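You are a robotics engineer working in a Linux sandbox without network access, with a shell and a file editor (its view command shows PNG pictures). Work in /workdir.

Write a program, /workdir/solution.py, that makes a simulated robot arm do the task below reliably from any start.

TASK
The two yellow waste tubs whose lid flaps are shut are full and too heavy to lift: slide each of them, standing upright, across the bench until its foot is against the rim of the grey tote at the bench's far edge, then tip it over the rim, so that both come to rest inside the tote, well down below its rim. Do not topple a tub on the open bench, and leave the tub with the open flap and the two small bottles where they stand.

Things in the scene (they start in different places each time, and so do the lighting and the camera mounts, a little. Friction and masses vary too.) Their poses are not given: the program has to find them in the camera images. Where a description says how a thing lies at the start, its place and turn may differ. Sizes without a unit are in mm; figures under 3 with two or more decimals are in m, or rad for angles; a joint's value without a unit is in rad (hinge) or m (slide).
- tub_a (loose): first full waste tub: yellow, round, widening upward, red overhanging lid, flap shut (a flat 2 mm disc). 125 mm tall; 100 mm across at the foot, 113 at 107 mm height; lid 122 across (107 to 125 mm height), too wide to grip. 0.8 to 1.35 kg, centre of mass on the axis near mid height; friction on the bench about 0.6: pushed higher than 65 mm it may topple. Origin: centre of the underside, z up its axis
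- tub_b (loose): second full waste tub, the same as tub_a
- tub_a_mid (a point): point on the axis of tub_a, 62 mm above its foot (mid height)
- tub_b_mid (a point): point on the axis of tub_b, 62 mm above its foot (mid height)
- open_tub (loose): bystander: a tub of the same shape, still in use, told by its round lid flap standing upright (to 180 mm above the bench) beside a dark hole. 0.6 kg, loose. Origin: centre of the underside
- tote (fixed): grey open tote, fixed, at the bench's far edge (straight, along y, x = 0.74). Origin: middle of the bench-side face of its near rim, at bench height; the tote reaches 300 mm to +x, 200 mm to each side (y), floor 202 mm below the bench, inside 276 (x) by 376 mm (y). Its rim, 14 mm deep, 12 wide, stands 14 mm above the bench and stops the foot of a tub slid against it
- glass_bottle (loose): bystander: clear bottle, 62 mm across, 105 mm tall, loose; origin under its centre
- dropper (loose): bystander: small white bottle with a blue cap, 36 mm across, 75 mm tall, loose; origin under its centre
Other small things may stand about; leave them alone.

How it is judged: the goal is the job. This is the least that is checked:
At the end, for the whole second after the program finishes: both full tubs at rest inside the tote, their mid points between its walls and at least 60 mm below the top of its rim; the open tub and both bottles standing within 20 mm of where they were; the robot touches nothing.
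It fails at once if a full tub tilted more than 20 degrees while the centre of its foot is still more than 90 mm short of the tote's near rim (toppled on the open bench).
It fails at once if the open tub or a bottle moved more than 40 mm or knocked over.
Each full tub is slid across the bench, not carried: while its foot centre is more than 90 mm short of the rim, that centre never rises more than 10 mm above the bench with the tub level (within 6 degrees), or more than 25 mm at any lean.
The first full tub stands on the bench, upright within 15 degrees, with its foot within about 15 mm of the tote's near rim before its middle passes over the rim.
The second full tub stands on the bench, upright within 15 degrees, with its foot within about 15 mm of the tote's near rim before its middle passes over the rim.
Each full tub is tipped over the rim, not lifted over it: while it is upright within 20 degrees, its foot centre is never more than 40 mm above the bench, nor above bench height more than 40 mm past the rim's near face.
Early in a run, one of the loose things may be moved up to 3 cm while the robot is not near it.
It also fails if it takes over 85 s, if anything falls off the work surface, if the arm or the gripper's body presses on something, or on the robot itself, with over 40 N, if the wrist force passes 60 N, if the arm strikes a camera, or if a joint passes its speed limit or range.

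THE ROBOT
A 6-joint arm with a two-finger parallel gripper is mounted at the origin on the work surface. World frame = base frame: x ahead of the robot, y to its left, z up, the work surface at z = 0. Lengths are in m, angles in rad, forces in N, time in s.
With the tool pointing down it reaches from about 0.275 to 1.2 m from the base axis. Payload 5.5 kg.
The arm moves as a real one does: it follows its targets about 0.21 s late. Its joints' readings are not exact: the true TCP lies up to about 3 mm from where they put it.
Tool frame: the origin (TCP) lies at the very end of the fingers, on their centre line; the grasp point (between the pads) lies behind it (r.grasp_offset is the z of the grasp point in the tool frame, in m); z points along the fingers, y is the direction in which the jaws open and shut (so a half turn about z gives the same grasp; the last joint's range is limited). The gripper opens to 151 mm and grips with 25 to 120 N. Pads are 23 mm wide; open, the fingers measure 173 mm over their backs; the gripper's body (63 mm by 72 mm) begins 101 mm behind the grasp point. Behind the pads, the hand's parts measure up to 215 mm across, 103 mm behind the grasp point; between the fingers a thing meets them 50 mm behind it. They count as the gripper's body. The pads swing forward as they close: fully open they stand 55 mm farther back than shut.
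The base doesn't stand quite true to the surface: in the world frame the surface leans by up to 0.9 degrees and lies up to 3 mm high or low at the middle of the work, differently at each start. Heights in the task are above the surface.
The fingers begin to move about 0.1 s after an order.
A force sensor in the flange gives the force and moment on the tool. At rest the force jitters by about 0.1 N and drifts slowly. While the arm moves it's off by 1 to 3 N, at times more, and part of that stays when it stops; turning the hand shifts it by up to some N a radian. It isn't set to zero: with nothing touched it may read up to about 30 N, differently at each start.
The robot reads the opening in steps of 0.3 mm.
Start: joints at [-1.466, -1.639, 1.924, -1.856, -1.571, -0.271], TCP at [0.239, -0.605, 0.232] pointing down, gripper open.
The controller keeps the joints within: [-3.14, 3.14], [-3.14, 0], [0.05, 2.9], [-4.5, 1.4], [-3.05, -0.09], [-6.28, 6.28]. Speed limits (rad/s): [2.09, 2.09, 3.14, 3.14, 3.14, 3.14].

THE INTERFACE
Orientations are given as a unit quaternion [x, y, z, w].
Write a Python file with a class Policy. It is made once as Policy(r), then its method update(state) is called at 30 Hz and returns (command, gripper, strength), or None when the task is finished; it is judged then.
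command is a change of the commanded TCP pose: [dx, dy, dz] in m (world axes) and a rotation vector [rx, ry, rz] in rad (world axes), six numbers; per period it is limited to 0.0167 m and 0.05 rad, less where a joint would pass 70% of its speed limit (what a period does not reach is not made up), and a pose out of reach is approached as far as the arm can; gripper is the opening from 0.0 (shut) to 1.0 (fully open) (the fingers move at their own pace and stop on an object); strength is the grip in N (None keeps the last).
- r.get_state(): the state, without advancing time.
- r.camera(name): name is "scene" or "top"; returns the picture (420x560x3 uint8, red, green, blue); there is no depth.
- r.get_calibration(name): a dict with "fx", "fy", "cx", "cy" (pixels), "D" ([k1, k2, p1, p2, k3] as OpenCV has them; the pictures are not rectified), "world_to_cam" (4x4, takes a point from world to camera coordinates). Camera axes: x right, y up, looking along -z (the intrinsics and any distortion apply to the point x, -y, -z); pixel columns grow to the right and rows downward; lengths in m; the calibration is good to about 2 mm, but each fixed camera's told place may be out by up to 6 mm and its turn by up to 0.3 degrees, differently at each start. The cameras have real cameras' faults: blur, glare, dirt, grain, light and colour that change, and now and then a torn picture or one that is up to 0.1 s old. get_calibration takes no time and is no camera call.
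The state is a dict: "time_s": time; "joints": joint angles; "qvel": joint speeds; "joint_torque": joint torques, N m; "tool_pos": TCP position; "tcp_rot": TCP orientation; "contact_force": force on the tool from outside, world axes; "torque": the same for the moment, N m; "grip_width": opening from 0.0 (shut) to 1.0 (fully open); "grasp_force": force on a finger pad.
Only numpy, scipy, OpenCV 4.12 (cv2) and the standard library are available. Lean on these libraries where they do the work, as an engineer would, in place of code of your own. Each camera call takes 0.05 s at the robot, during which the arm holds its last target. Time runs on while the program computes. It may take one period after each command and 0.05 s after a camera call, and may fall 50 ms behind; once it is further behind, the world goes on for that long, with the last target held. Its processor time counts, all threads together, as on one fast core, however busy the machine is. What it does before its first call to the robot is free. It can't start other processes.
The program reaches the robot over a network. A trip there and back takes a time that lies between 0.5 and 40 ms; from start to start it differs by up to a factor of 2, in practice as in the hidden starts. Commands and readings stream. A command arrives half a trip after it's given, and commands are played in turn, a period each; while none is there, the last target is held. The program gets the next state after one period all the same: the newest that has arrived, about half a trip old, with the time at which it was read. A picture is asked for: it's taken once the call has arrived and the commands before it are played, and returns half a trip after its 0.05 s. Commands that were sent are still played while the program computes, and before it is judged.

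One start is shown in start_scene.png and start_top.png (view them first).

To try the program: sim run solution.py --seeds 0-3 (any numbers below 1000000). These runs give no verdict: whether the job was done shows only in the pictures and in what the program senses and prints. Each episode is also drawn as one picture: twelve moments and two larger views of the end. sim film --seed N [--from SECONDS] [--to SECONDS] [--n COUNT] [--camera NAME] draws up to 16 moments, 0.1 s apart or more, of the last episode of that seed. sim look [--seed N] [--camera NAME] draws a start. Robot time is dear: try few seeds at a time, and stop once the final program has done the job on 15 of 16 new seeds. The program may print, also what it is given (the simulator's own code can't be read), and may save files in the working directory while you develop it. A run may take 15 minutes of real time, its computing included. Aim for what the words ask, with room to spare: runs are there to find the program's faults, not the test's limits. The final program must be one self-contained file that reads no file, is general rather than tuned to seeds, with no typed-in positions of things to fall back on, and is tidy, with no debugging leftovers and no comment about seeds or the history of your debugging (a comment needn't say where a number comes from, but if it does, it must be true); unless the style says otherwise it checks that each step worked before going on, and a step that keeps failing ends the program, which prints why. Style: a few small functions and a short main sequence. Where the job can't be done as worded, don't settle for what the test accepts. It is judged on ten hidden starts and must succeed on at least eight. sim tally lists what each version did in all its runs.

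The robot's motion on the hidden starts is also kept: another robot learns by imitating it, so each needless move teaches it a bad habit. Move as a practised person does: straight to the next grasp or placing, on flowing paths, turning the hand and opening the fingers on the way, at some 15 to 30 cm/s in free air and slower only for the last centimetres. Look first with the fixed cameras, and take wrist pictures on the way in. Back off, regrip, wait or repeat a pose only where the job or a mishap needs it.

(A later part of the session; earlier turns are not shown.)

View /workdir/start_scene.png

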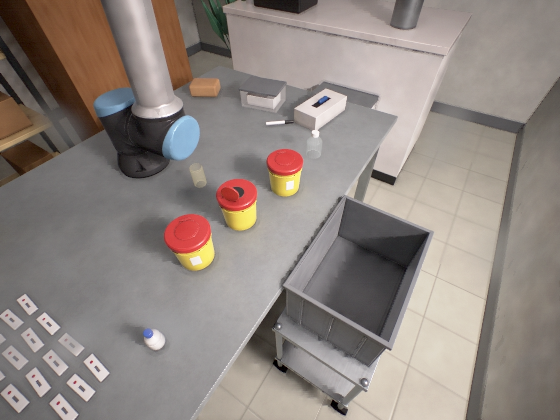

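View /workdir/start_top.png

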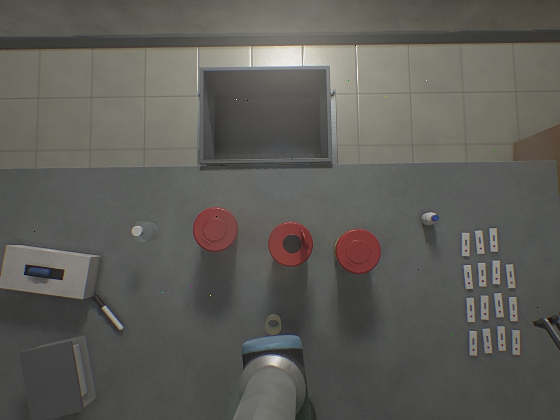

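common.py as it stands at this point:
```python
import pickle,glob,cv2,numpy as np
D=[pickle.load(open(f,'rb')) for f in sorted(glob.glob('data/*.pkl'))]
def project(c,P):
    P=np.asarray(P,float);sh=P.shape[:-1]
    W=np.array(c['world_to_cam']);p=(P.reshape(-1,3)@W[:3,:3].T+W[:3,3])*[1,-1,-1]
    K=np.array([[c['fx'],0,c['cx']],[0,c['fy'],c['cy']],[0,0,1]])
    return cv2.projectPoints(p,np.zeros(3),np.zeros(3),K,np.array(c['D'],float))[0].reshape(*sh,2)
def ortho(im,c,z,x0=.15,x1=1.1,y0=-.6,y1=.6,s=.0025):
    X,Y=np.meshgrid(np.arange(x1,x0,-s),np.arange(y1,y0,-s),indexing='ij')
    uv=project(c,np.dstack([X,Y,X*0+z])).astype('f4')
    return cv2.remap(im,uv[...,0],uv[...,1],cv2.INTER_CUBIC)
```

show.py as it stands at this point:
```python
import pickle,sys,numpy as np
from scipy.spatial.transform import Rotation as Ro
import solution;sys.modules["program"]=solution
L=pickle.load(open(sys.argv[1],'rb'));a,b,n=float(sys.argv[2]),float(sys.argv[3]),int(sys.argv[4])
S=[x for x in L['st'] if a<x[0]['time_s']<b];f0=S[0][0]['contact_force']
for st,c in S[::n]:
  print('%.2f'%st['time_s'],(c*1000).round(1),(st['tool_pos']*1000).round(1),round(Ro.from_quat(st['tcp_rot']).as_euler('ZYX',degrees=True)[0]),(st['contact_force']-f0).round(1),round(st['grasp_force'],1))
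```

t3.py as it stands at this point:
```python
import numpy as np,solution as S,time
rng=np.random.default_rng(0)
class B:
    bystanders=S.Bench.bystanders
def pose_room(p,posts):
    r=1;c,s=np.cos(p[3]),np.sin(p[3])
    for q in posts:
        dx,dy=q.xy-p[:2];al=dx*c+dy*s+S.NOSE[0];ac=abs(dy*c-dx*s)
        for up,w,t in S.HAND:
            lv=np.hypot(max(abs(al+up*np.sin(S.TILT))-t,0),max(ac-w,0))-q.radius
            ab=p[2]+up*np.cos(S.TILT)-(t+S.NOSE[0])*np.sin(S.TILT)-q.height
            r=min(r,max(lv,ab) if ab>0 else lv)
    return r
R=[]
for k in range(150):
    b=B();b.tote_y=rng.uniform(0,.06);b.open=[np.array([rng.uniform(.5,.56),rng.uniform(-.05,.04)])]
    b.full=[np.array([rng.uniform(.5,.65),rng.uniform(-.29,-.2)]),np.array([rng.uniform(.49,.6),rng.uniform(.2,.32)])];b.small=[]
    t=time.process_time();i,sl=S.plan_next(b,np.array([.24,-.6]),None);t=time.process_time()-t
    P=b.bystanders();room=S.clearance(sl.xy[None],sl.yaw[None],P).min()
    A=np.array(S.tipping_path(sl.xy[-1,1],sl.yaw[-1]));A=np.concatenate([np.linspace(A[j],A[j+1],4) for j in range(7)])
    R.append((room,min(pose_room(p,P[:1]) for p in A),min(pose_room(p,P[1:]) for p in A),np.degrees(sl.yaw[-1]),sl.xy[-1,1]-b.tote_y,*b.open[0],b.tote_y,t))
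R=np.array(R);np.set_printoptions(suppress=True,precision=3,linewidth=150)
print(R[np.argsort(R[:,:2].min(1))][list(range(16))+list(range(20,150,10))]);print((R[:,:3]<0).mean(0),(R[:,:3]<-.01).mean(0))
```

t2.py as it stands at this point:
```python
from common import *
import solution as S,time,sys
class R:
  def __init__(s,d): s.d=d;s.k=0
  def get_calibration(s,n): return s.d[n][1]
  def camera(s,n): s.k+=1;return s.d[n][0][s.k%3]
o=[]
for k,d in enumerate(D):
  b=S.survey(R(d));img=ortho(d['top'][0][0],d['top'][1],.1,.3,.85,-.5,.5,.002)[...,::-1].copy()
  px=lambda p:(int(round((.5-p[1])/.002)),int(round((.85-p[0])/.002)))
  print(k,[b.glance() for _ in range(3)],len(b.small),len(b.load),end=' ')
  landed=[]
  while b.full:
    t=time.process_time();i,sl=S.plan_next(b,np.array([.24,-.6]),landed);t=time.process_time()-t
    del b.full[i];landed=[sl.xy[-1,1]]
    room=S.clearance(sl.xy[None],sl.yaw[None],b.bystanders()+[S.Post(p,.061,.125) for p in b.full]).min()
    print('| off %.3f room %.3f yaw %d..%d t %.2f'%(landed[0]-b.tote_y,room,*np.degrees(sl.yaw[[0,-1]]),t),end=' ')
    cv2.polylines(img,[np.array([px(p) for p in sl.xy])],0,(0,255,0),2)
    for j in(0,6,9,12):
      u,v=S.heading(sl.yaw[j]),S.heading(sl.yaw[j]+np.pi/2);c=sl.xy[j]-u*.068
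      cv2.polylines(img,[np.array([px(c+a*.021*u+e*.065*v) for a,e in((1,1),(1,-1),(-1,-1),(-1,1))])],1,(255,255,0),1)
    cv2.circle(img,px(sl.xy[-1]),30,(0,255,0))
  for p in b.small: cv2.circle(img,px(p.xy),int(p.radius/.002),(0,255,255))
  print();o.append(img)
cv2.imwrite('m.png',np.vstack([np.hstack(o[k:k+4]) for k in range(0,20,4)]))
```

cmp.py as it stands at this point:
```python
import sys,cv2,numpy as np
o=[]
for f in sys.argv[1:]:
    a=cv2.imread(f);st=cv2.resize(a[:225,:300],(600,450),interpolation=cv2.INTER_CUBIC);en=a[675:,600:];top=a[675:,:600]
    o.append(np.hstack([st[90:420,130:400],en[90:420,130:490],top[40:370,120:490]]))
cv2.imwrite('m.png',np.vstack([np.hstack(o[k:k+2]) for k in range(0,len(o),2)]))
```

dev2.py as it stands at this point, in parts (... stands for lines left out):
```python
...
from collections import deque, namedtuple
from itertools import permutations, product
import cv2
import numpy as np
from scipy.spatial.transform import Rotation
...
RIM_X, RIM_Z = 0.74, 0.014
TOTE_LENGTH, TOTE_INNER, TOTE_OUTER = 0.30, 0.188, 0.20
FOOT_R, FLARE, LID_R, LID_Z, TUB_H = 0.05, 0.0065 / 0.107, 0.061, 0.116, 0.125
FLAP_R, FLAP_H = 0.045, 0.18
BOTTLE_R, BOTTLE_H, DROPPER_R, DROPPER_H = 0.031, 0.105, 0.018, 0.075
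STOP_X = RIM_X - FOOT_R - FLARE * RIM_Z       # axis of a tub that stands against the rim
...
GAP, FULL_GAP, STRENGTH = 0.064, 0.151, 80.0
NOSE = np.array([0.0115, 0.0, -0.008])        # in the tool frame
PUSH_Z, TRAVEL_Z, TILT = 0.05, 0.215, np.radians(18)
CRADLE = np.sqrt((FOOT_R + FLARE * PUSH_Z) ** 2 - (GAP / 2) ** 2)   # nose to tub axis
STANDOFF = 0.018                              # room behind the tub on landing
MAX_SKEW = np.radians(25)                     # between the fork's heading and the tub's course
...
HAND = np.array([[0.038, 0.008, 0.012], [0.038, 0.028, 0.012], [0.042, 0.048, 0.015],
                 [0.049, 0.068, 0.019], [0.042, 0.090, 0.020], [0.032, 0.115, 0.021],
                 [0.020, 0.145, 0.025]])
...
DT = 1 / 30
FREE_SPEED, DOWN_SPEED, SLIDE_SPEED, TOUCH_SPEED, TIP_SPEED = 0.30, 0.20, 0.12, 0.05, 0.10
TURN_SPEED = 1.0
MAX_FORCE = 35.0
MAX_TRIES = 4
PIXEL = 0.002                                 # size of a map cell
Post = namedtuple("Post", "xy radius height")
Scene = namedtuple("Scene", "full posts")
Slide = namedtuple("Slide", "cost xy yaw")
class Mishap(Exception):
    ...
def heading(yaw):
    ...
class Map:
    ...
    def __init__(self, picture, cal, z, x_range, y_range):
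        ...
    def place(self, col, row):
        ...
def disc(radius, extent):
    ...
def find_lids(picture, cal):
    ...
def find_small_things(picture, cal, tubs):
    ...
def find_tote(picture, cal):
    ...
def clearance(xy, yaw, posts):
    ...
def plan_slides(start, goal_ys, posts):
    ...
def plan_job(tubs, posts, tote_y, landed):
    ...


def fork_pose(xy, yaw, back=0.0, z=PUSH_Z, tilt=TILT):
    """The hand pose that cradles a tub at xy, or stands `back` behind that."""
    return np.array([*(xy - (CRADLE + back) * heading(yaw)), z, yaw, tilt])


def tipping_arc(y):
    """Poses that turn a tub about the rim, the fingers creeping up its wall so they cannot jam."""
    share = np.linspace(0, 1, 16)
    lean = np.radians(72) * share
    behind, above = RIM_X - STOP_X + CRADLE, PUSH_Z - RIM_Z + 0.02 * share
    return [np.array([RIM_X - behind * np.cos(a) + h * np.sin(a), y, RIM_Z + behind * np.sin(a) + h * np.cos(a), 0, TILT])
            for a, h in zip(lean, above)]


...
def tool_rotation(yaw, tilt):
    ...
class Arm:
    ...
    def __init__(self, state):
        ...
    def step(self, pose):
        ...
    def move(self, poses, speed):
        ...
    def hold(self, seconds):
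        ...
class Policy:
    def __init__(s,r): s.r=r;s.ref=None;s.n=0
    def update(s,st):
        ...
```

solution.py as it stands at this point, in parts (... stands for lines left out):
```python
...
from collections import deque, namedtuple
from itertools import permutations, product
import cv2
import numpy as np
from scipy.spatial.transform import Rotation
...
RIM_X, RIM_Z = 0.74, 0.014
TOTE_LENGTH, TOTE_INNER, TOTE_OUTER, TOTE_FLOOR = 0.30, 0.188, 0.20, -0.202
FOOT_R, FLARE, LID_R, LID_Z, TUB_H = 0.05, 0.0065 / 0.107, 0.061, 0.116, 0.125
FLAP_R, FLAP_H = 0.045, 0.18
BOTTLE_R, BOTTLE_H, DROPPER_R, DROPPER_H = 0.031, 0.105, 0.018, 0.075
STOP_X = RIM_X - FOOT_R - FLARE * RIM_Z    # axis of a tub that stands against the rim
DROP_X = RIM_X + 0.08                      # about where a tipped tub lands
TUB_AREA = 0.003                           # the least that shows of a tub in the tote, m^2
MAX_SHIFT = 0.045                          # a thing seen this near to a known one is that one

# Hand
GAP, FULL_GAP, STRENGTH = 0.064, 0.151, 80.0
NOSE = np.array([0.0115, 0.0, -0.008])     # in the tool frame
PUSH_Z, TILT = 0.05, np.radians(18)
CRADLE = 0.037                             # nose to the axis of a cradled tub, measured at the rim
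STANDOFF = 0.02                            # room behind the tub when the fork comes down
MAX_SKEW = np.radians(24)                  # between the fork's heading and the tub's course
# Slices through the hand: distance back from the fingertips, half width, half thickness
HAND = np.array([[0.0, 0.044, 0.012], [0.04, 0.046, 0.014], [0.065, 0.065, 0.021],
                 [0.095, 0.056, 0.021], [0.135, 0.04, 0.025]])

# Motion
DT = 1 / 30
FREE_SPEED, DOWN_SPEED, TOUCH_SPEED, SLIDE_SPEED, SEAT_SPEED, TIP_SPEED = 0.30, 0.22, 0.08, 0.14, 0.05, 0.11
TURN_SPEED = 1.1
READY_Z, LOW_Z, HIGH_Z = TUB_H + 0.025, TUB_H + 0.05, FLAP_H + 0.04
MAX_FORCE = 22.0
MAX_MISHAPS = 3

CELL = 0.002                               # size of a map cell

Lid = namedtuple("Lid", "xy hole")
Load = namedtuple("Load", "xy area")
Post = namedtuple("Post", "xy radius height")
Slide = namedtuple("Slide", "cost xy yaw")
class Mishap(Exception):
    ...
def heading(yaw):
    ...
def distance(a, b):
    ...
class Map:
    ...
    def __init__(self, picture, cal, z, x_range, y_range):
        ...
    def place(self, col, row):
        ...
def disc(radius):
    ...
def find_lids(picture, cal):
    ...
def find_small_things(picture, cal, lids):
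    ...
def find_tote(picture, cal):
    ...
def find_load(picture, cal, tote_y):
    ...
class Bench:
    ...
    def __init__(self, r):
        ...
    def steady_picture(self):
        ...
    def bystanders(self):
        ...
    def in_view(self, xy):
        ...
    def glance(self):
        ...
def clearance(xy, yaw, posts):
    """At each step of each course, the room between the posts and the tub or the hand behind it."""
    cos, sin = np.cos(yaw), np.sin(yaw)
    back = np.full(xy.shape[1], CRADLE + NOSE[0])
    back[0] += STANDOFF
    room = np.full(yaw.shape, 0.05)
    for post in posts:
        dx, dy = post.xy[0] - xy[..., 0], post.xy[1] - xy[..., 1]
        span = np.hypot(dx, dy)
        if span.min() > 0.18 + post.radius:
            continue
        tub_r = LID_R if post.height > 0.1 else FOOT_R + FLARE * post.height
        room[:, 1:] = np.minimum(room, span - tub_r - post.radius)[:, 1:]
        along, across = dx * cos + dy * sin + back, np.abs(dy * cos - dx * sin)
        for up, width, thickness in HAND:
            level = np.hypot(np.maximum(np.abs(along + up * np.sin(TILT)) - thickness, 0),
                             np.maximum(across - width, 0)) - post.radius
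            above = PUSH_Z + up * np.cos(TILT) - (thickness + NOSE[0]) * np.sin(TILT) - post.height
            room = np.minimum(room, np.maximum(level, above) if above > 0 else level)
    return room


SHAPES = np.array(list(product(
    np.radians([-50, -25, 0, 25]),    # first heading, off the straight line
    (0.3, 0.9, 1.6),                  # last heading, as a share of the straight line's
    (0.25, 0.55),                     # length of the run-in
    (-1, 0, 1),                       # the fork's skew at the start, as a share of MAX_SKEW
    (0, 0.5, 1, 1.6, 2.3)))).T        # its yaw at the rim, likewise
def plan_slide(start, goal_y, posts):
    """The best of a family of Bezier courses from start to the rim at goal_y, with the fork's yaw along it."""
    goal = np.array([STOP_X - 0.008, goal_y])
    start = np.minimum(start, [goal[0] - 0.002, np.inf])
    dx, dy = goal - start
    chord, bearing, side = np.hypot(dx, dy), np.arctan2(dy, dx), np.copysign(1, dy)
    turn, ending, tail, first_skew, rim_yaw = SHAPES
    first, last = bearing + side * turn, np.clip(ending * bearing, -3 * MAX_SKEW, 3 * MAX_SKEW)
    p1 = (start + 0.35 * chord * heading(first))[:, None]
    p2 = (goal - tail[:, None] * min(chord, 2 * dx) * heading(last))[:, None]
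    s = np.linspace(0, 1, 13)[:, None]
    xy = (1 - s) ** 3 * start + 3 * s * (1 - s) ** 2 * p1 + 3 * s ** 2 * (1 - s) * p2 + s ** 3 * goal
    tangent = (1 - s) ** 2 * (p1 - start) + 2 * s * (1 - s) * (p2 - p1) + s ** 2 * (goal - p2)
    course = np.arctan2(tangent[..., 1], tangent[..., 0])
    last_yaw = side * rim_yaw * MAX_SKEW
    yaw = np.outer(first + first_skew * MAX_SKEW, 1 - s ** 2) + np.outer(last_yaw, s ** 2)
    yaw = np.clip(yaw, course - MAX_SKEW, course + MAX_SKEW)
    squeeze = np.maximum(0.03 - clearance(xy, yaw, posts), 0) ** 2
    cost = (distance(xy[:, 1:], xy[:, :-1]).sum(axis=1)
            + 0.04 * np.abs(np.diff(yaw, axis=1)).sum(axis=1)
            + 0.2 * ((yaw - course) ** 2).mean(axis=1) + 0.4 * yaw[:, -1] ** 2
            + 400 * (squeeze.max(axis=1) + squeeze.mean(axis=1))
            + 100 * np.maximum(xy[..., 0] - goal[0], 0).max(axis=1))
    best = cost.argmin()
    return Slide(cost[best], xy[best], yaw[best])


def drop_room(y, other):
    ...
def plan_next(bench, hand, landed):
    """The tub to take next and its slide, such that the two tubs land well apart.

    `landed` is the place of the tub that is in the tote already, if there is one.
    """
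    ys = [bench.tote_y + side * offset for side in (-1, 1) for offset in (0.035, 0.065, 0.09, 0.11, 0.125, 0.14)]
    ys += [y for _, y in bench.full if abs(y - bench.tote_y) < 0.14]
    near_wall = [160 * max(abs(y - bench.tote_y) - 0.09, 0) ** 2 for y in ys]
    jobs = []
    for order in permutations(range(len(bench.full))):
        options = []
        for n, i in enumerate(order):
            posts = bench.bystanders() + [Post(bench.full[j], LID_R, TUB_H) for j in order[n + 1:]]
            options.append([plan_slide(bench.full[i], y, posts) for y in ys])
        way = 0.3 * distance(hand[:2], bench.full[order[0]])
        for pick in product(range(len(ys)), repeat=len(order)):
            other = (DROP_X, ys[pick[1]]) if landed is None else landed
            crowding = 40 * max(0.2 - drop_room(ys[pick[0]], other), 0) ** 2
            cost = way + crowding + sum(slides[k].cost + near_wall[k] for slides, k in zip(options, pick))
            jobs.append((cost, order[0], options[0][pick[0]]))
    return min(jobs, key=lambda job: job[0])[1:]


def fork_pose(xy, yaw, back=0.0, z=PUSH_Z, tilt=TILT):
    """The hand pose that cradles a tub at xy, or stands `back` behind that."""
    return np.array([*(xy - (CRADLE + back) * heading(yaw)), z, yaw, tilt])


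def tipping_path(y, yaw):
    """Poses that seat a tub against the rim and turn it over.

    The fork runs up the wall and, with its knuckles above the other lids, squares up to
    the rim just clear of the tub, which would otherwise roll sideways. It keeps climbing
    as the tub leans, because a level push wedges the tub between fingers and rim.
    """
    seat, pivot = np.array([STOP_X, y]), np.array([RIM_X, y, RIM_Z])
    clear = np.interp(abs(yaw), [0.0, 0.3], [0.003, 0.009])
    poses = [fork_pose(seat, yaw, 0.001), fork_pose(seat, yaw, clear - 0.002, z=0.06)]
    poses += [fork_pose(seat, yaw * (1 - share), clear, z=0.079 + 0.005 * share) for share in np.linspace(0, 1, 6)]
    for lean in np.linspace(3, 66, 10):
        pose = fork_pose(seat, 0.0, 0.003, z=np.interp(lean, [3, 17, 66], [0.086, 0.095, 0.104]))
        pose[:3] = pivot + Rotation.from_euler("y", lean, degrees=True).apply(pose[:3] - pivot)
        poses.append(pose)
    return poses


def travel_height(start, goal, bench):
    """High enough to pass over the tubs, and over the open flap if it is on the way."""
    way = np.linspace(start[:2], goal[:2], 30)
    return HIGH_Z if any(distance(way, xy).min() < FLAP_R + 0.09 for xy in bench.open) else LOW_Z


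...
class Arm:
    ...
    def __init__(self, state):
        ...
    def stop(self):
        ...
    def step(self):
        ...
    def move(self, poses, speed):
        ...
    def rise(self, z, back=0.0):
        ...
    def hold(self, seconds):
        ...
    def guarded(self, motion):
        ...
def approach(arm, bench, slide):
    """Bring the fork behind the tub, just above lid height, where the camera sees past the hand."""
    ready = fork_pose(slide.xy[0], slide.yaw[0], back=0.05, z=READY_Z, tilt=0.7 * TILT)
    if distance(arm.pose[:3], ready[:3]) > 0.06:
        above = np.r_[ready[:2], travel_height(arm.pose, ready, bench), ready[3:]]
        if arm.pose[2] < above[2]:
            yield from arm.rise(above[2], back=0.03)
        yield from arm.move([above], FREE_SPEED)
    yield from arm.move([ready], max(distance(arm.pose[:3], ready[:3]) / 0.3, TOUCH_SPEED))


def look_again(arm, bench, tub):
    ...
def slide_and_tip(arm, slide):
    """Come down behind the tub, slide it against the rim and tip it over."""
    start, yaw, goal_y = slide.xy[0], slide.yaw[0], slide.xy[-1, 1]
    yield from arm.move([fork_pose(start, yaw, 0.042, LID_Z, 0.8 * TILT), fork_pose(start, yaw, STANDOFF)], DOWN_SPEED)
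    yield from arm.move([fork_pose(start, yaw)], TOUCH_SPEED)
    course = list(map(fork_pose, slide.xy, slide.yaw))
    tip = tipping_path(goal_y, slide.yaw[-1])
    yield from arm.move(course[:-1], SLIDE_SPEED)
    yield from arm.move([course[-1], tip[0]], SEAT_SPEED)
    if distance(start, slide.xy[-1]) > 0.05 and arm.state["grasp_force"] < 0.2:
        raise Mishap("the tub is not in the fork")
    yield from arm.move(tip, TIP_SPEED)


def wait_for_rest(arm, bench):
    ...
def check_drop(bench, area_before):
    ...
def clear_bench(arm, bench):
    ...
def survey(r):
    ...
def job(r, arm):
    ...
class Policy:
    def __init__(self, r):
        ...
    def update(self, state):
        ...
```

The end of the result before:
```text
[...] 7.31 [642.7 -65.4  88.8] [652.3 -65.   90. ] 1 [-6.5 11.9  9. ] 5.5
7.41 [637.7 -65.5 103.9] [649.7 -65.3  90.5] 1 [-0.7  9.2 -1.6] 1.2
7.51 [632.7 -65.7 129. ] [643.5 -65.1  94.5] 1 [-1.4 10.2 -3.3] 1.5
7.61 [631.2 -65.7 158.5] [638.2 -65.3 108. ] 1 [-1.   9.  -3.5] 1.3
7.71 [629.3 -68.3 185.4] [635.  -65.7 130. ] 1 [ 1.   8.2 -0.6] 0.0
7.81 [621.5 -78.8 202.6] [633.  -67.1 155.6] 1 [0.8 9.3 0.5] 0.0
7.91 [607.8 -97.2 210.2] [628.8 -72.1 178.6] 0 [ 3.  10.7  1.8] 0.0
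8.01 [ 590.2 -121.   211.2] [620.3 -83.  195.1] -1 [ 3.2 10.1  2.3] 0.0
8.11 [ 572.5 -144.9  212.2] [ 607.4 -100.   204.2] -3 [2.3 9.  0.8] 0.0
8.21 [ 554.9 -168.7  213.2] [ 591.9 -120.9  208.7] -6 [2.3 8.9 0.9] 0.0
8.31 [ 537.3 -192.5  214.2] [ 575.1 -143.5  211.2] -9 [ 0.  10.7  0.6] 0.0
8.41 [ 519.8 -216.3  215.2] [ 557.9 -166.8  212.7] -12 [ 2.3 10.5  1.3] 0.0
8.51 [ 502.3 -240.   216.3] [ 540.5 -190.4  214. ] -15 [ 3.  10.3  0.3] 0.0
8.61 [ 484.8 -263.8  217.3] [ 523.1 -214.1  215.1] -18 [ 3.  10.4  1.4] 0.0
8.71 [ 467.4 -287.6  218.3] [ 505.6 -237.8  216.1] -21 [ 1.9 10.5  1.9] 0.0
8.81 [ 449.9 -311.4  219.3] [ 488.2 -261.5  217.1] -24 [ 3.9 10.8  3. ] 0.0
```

```bash
cd /workdir; python3 - <<'E'
import pickle,sys,glob,numpy as np,cv2,solution as S
from common import D,project
sys.modules['program']=S
def rimx(im,cal,ty):
    v=S.Map(im,cal,.014,(.70,1.08),(ty-.17,ty+.17))
    e=np.abs(np.median(np.gradient(np.log(v.rgb.sum(2)),axis=0),axis=1));d=np.arange(-.02,.02,.0005)
    return d[sum(np.sqrt(np.interp(d+x,v.xs,e)) for x in(.74,.752,1.028,1.04)).argmax()]
print([round(rimx(d['top'][0][0],d['top'][1],S.find_tote(d['top'][0][0],d['top'][1]))*1e3) for d in D])
fs=sorted(glob.glob('logs/*'))
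for f in fs:
    L=pickle.load(open(f,'rb'));print(f[-10:],round(L['tote'],3),round(rimx(L['pics'][0][1],L['cal'],L['tote'])*1e3,1),end=' ')
    # along-heading position of first touch
    from scipy.spatial.transform import Rotation as Ro
    P=[p for p in L['plans'] if p[0]<4][-1][1]
    for st,c in L['st']:
        if st['grasp_force']>.3:
            R=Ro.from_quat(st['tcp_rot']);y=R.as_euler('ZYX')[0];n=st['tool_pos']+R.apply(S.NOSE)
            print('yaw',round(np.degrees(y)),'early mm',round(1e3*((P.xy[0]-n[:2])@S.heading(y)-S.CRADLE),1));break
L=pickle.load(open(fs[-1],'rb'))
t,im=[p for p in L['pics'] if p[0]<4][-1];st=[s for s,c in L['st'] if s['time_s']>t+.03][0]
R=Ro.from_quat(st['tcp_rot']);print(st['tool_pos'],np.abs(st['qvel']).max())
a=cv2.resize(im[...,::-1],None,fx=5,fy=5,interpolation=cv2.INTER_CUBIC)
for P in [st['tool_pos']+R.apply([0,s*.038,-.008]) for s in(1,-1)]+[np.array([0,0,0.])]:
    u=project(L['cal'],P)*5+2;cv2.circle(a,tuple(u.astype(int).tolist()),4,(0,255,0),-1)
u=(project(L['cal'],st['tool_pos'])*5).astype(int)
cv2.imwrite('m.png',a[u[1]-400:u[1]+300,u[0]-500:u[0]+500])
E
```

View /workdir/m.png

```text
[6, 4, -5, 4, -2, 0, 2, 2, -6, -2, 2, -6, 2, 8, 4, 2, -2, -5, 4, -4]
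543220.pkl 0.002 -2.0 yaw 44 early mm 6.3
821394.pkl -0.032 4.0 yaw -27 early mm 5.2
785981.pkl -0.022 6.0 yaw -39 early mm 6.9
091159.pkl 0.058 -5.5 yaw 40 early mm 11.3
523017.pkl -0.022 6.0 yaw -38 early mm 4.9
398302.pkl 0.058 -5.5 yaw 40 early mm 12.4
464957.pkl 0.002 -2.0 yaw 44 early mm 4.5
763508.pkl -0.032 4.0 yaw -27 early mm 5.9
529346.pkl 0.0 -6.0 yaw 43 early mm 3.2
001793.pkl -0.008 -6.0 yaw 28 early mm 10.1
654729.pkl 0.048 2.0 yaw -7 early mm 3.8
720544.pkl -0.03 -2.0 yaw -29 early mm 0.3
395280.pkl -0.034 -5.5 yaw 27 early mm 1.9
817315.pkl 0.054 -4.0 yaw 51 early mm 13.8
112638.pkl 0.036 4.0 yaw 62 early mm 9.3
446255.pkl -0.012 -2.0 yaw 39 early mm -15.5
540396.pkl 0.061 -2.0 yaw 61 early mm 13.1
618020.pkl 0.058 -5.5 yaw 43 early mm 11.4
854719.pkl 0.008 -0.5 yaw -16 early mm 3.3
236094.pkl 0.06 -2.0 yaw 61 early mm 13.1
874433.pkl 0.058 -5.5 yaw 43 early mm 11.4
421977.pkl 0.008 -0.5 yaw -16 early mm 3.3
995979.pkl 0.061 -2.0 yaw 61 early mm 11.6
[ 0.53312011 -0.31286073  0.15623158] 0.1634308742367508
```

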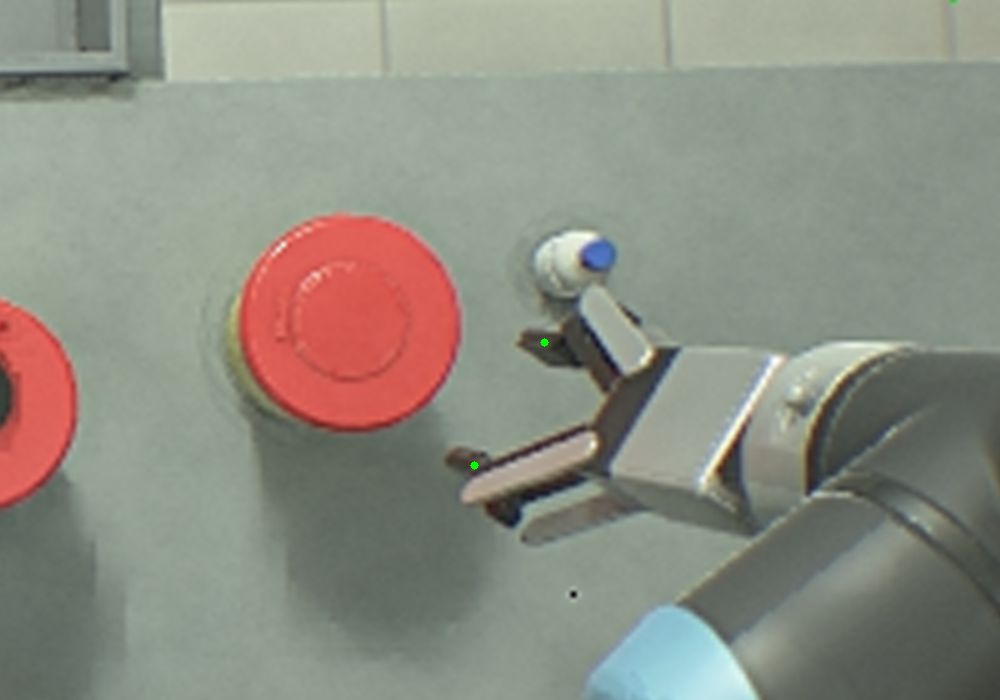

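```bash
cd /workdir; sim film --seed 16 --from 1.8 --to 4.05 --n 16 --camera top; python3 show.py logs/*446255.pkl 1.8 4.4 2; python3 - <<'E'
import pickle,sys,glob,solution as S
sys.modules['program']=S
L=pickle.load(open(glob.glob('logs/*446255.pkl')[0],'rb'))
for t,im in L['pics'][:6]: print(t,[l.xy.round(3) for l in S.find_lids(im,L['cal'])])
E
```

View /workdir/pics/part_9_16.png

```text
picture: /workdir/pics/part_9_16.png
1.82 [ 448.7 -379.7  181.8] [ 416.9 -413.2  189.2] -3 [0. 0. 0.] 0.0
1.88 [ 458.5 -369.7  179.5] [ 426.5 -403.2  186.9] 0 [ 1.4  3.  -0.1] 0.0
1.95 [ 468.3 -359.8  177.3] [ 436.2 -393.3  184.7] 4 [1.  1.8 0.7] 0.0
2.02 [ 478.1 -349.8  175.1] [ 445.9 -383.4  182.5] 7 [ 0.8  2.7 -0.6] 0.0
2.08 [ 488.  -339.7  172.9] [ 455.7 -373.4  180.2] 11 [0.9 3.1 0.1] 0.0
2.15 [ 497.8 -329.7  170.6] [ 465.5 -363.5  178. ] 14 [ 1.2  3.6 -0.6] 0.0
2.22 [ 507.4 -320.   168.3] [ 475.3 -353.5  175.8] 17 [ 1.2  3.3 -0.1] 0.0
2.28 [ 515.  -312.3  165.3] [ 485.1 -343.5  173.6] 21 [1.7 4.6 1.1] 0.0
2.35 [ 520.4 -306.9  161.5] [ 494.6 -333.8  171.3] 24 [1.7 4.9 1.2] 0.0
2.42 [ 523.6 -303.6  157. ] [ 503.2 -325.1  168.7] 27 [1.1 4.9 0.3] 0.0
2.48 [ 524.5 -302.7  151.8] [ 510.4 -317.7  165.6] 30 [1.  5.1 1.1] 0.0
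2.61 [ 524.9 -302.4  145.1] [ 519.1 -308.5  158.6] 33 [ 1.4  5.1 -0.1] 0.0
2.67 [ 525.9 -301.7  136.5] [ 521.5 -306.   155.1] 33 [1.8 5.1 0.8] 0.0
2.74 [ 527.6 -300.6  125.9] [ 523.2 -304.5  150.6] 34 [0.8 4.9 1.2] 0.0
2.81 [ 530.1 -298.8  113.4] [ 524.6 -303.4  144.3] 34 [0.9 5.5 0.7] 0.0
2.88 [ 533.5 -296.5   99.4] [ 526.1 -302.3  136.3] 34 [1.3 5.6 1. ] 0.0
2.94 [ 537.1 -294.    85.3] [ 528.2 -301.   126.3] 34 [1.7 5.1 2.1] 0.0
3.01 [ 541.  -291.4   71.2] [ 530.7 -299.3  114.7] 34 [0.6 5.4 1. ] 0.0
3.08 [ 545.  -288.6   58.5] [ 533.7 -297.3  102. ] 34 [-0.   6.   1.7] 0.0
3.14 [ 549.  -285.8   49. ] [ 537.1 -295.1   88.8] 35 [0.9 5.6 1.5] 0.0
3.21 [ 553.2 -282.9   42.6] [ 540.6 -292.5   76. ] 35 [-0.6  4.7  1.6] 0.0
3.27 [ 557.5 -280.    39.3] [ 544.3 -289.7   64.6] 35 [0.1 5.  0.2] 0.0
3.34 [ 562.2 -276.4   38.8] [ 548.1 -286.8   55.3] 35 [ 0.   4.6 -0.2] 0.0
3.41 [ 567.2 -271.8   38.8] [ 552.1 -283.8   48.6] 35 [0.2 4.2 0.6] 0.0
3.48 [ 572.3 -266.3   38.8] [ 556.4 -280.5   44.4] 35 [0.1 4.4 0.4] 0.0
3.54 [ 577.5 -259.6   38.8] [ 561.  -276.7   41.9] 35 [1.1 4.8 0.4] 0.0
3.61 [ 582.6 -251.9   38.8] [ 565.8 -272.1   40.6] 36 [0.3 4.3 0.9] 0.0
3.67 [ 587.2 -243.9   38.8] [ 570.8 -266.7   39.8] 37 [0.3 4.2 1. ] 0.0
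3.74 [ 591.4 -235.6   38.8] [ 575.8 -260.6   39.4] 39 [-4.5  2.3  4.1] 2.3
3.81 [ 595.3 -227.1   38.8] [ 580.7 -253.6   39.2] 40 [-1.6  3.3  1.5] 1.3
3.88 [ 598.9 -218.5   38.8] [ 585.4 -246.1   39.1] 41 [-1.2  3.5  3. ] 0.9
3.94 [ 602.3 -209.8   38.8] [ 589.7 -238.1   39. ] 41 [-0.9  3.6  2.1] 0.7
4.01 [ 605.5 -200.9   38.8] [ 593.6 -229.9   38.9] 42 [-0.6 -0.9  0.5] 2.6
4.08 [ 608.6 -192.    38.8] [ 597.5 -221.5   38.9] 41 [ 0.2  2.3 -0.1] 1.3
4.14 [ 611.5 -183.2   38.8] [ 601.  -212.9   38.9] 41 [-0.4  2.4  0.4] 1.2
4.21 [ 614.2 -174.8   38.8] [ 604.3 -204.1   38.8] 40 [0.3 2.7 0.2] 1.1
4.28 [ 616.6 -167.    38.8] [ 607.5 -195.3   38.8] 38 [-0.4  3.3  0.9] 1.0
4.34 [ 618.8 -160.    38.8] [ 610.4 -186.8   38.7] 36 [0.4 3.2 0.8] 1.0
0.0 [array([0.548, 0.002]), array([0.496, 0.296]), array([ 0.604, -0.248])]
0.0 [array([0.548, 0.002]), array([0.496, 0.296]), array([ 0.604, -0.248])]
0.0 [array([0.546, 0.004]), array([0.496, 0.296]), array([ 0.604, -0.248])]
2.4833 [array([0.548, 0.004]), array([0.496, 0.296]), array([ 0.604, -0.248])]
8.875 [array([0.548, 0.002]), array([0.496, 0.296])]
14.1417 []
```

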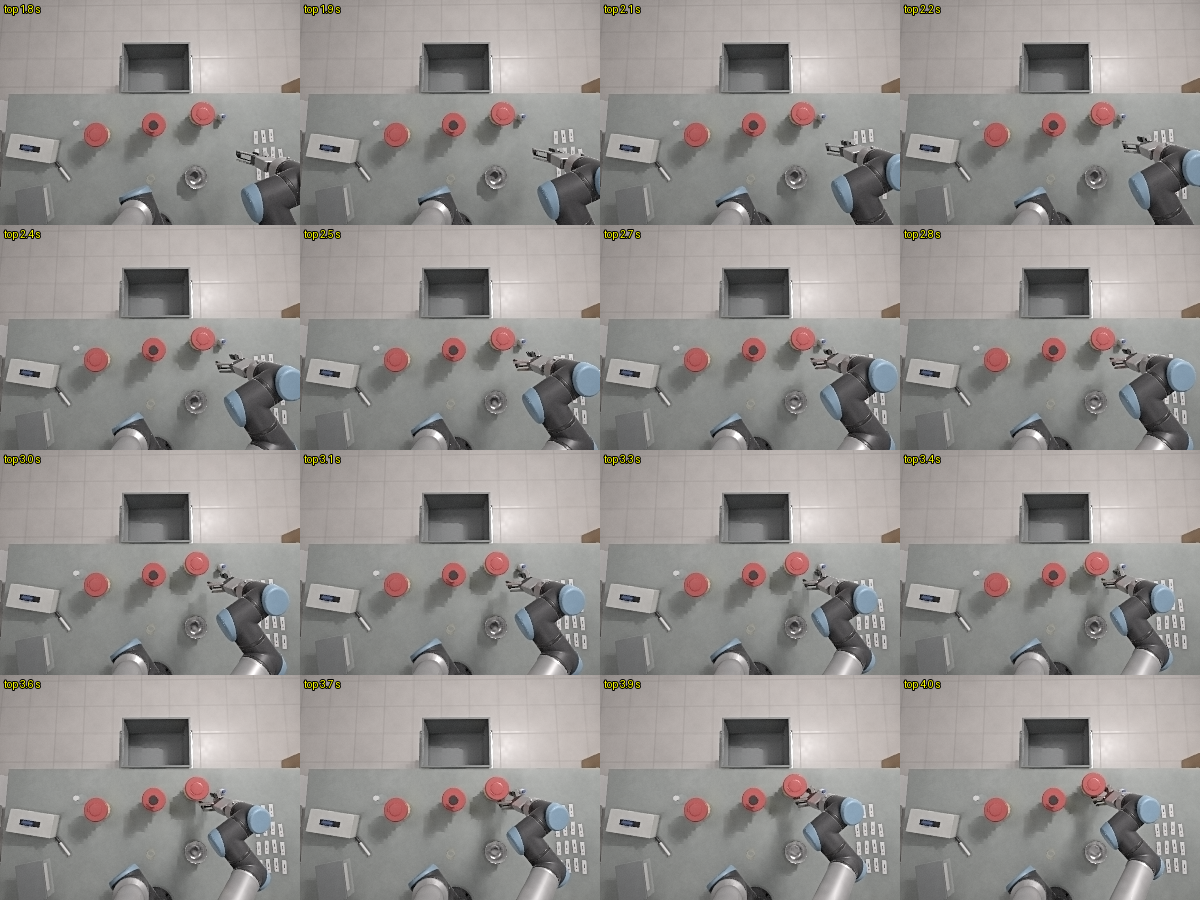

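```bash
cd /workdir; python3 - <<'E'
s=open('solution.py').read();v=open('v1.py').read()
def rep(a,b):
    global s
    assert s.count(a)==1,a
    s=s.replace(a,b)
s=s[:s.index("def tipping_path")]+v[v.index("def tipping_arc"):v.index("def travel_height")]+s[s.index("def travel_height"):]
rep("tip = tipping_path(","arc = tipping_arc(");rep("tip[0]]","arc[0]]");rep("move(tip,","move(arc,")
rep("    (0, 0.5, 1, 1.6, 2.3)))).T        # its yaw at the rim, likewise","    (0, 0.5, 1)))).T                  # its yaw at the rim, likewise")
rep("-3 * MAX_SKEW, 3 * MAX_SKEW","-2 * MAX_SKEW, 2 * MAX_SKEW")
rep("TURN_SPEED = 1.1","TURN_SPEED = 0.9");rep("MAX_FORCE = 22.0","MAX_FORCE = 25.0")
rep("""    ys = [bench.tote_y + side * offset for side in (-1, 1) for offset in (0.035, 0.065, 0.09, 0.11, 0.125, 0.14)]
""","""    ys = [bench.tote_y + side * offset for side in (-1, 1) for offset in DROP_OFFSETS]
""")
rep("TUB_AREA =","DROP_OFFSETS = (0.035, 0.065, 0.09, 0.11, 0.125, 0.14, 0.155)    # places to tip, from the tote's middle\nTUB_AREA =")
rep("STANDOFF = 0.02                            # room behind the tub when the fork comes down\n",
"""STANDOFF = 0.025                           # room behind the tub when the fork has come down
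LID_STANDOFF = 0.055                       # and as it passes the lid, enough for a tub shifted unseen
""")
rep("back=0.05, z=READY_Z","LID_STANDOFF, READY_Z");rep("READY_Z, tilt=0.7 * TILT","READY_Z, 0.7 * TILT")
rep("""    yield from arm.move([fork_pose(start, yaw, 0.042, LID_Z, 0.8 * TILT), fork_pose(start, yaw, STANDOFF)], DOWN_SPEED)
""","""    past_lid = fork_pose(start, yaw, LID_STANDOFF, 0.105, 0.85 * TILT)
    yield from arm.move([past_lid, fork_pose(start, yaw, STANDOFF)], DOWN_SPEED)
""")
rep("back[0] += STANDOFF","back[0] += STANDOFF + 0.005")
open('solution.py','w').write(s)
E
sed -i 's/tipping_path/tipping_arc/' t3.py; python3 t3.py | sed -n '1,12p;$p'; python3 t2.py | cut -c1-120;cat solution.py tail.py > dev.py; sim run dev.py --seeds 105 | grep -v glance|cut -c1-150; sed 's/^DROP_OFFSETS = .*/DROP_OFFSETS = (0.168,)/; s/< 0.14\]/< 0.0]/' dev.py > dev2.py; sim run dev2.py --seeds 11-13 | grep -v glance|cut -c1-150;  python3 cmp.py $(ls -t pics/film_*.png|head -4)
```

View /workdir/m.png

```text
[[-0.01   0.005 -0.003  0.572 -0.09   0.531 -0.019  0.053  0.087]
 [-0.008 -0.001  0.012 22.861 -0.125  0.521 -0.035  0.06   0.085]
 [-0.003  0.002  0.018 24.    -0.155  0.53  -0.042  0.051  0.081]
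 [-0.002  0.003  0.018 24.    -0.155  0.534 -0.042  0.046  0.085]
 [-0.002  0.     0.011 24.    -0.155  0.551 -0.043  0.034  0.087]
 [-0.002  0.001  0.014 24.    -0.155  0.547 -0.028  0.05   0.09 ]
 [-0.002  0.005  0.021 24.    -0.125  0.516 -0.036  0.05   0.094]
 [-0.001  0.005  0.016 24.    -0.11   0.513 -0.043  0.049  0.085]
 [-0.001  0.005  0.02  24.    -0.125  0.514 -0.039  0.053  0.056]
 [-0.001  0.005  0.012 24.    -0.09   0.514 -0.037  0.043  0.085]
 [ 0.     0.008  0.007  0.    -0.125  0.521 -0.028  0.054  0.092]
 [ 0.001  0.006  0.022 24.    -0.14   0.526 -0.046  0.031  0.085]
[0.067 0.007 0.007] [0. 0. 0.]
0 [False, False, False] 3 2 
seed 105: ran (16.67 s)
  peaks (forces smoothed over 0.04 s; joint_speed as a share of its limit): {'wrist_N': 5.64, 'joint_speed': 0.37}
  printed:
    0.0 plan [ 0.586 -0.226] off -0.155 room -0.009 yaw 54..24 landed None tote 0.06 open [array([ 0.542, -0.03 ])]
    2.9 moved [[0.0, 0.0], [-0.004, -0.018], [0.0, 0.0]] []
    2.9 plan [ 0.582 -0.244] off -0.155 room -0.009 yaw 56..24 landed None tote 0.06 open [array([ 0.542, -0.03 ])]
    7.5 plan [0.576 0.232] off 0.090 room 0.050 yaw -37..0 landed (0.82, np.float64(-0.09499999999999978)) tote 0.06 open [array([ 0.542, -0.03 ])]
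    9.5 moved [[0.0, 0.0], [-0.002, 0.008]] []
    9.5 plan [0.576 0.232] off 0.090 room 0.050 yaw -37..0 landed [ 0.82994703 -0.08867424] tote 0.06 open [array([ 0.54 , -0.022])]
    Both full tubs are in the tote.
    bystander shift mm [31, 0, 0] pad max 4.6
    /workdir/logs/1799222839865916228.pkl
seed 105 drawn, picture: /workdir/pics/film_81_105.png
1 run
seed 11: ran (15.42 s)
  peaks (forces smoothed over 0.04 s; joint_speed as a share of its limit): {'wrist_N': 6.51, 'joint_speed': 0.27}
  printed:
    0.0 plan [ 0.526 -0.236] off -0.168 room 0.050 yaw 23..0 landed None tote 0.0 open [array([ 0.494, -0.016])]
    2.3 moved [[0.006, -0.022], [0.0, 0.0], [0.0, 0.0]] []
    2.3 plan [ 0.526 -0.236] off -0.168 room 0.050 yaw 23..0 landed None tote 0.0 open [array([ 0.494, -0.016])]
    6.3 plan [0.554 0.14 ] off 0.168 room 0.044 yaw -11..0 landed (0.82, np.float64(-0.16799999999999984)) tote 0.0 open [array([ 0.494, -0.016])]
    Both full tubs are in the tote.
    bystander shift mm [6, 0, 0, 191, 216] pad max 4.7
    /workdir/logs/1799222859326390183.pkl
seed 12: ran (15.66 s)
  peaks (forces smoothed over 0.04 s; joint_speed as a share of its limit): {'wrist_N': 6.86, 'joint_speed': 0.36}
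  printed:
    0.0 plan [ 0.576 -0.21 ] off -0.168 room 0.034 yaw 42..12 landed None tote 0.054 open [array([0.528, 0.01 ])]
    2.6 moved [[0.0, 0.0], [0.02, 0.01], [0.0, 0.0]] []
    2.6 plan [ 0.596 -0.2  ] off -0.168 room 0.034 yaw 45..12 landed None tote 0.054 open [array([0.528, 0.01 ])]
    6.6 plan [0.492 0.246] off 0.168 room 0.047 yaw -7..0 landed (0.82, np.float64(-0.1139999999999998)) tote 0.054 open [array([0.528, 0.01 ])]
    Both full tubs are in the tote.
    bystander shift mm [41, 0] pad max 3.3
    /workdir/logs/1799222860182156281.pkl
seed 13: ran (15.38 s)
  peaks (forces smoothed over 0.04 s; joint_speed as a share of its limit): {'wrist_N': 6.15, 'joint_speed': 0.36}
  printed:
    0.0 plan [ 0.548 -0.164] off -0.168 room 0.027 yaw 16..0 landed None tote 0.044 open [array([0.54 , 0.198])]
    5.8 plan [0.562 0.024] off -0.168 room 0.039 yaw -2..0 landed (0.82, np.float64(-0.1239999999999998)) tote 0.044 open [array([0.54 , 0.198])]
    7.4 moved [[0.016, -0.02], [0.0, 0.0]] []
    7.4 plan [0.578 0.004] off -0.168 room 0.029 yaw -27..0 landed [0.84400908 0.15169095] tote 0.044 open [array([0.54 , 0.198])]
    Both full tubs are in the tote.
    bystander shift mm [0, 0, 0, 211] pad max 3.1
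    /workdir/logs/1799222861676105558.pkl
seed 11 drawn, picture: /workdir/pics/film_84_11.png
seed 12 drawn, picture: /workdir/pics/film_84_12.png
seed 13 drawn, picture: /workdir/pics/film_84_13.png
3 run
Traceback (most recent call last):
  File "/workdir/t2.py", line 14, in <module>
    t=time.process_time();i,sl=S.plan_next(b,np.array([.24,-.6]),landed);t=time.process_time()-t
                               ~~~~~~~~~~~^^^^^^^^^^^^^^^^^^^^^^^^^^^^^^
  File "/workdir/solution.py", line 282, in plan_next
    crowding = 40 * max(0.2 - drop_room(ys[pick[0]], other), 0) ** 2
                              ~~~~~~~~~^^^^^^^^^^^^^^^^^^^^
  File "/workdir/solution.py", line 262, in drop_room
    return np.hypot(1.5 * (other[0] - DROP_X), other[1] - y)
                           ~~~~~^^^
IndexError: list index out of range
```

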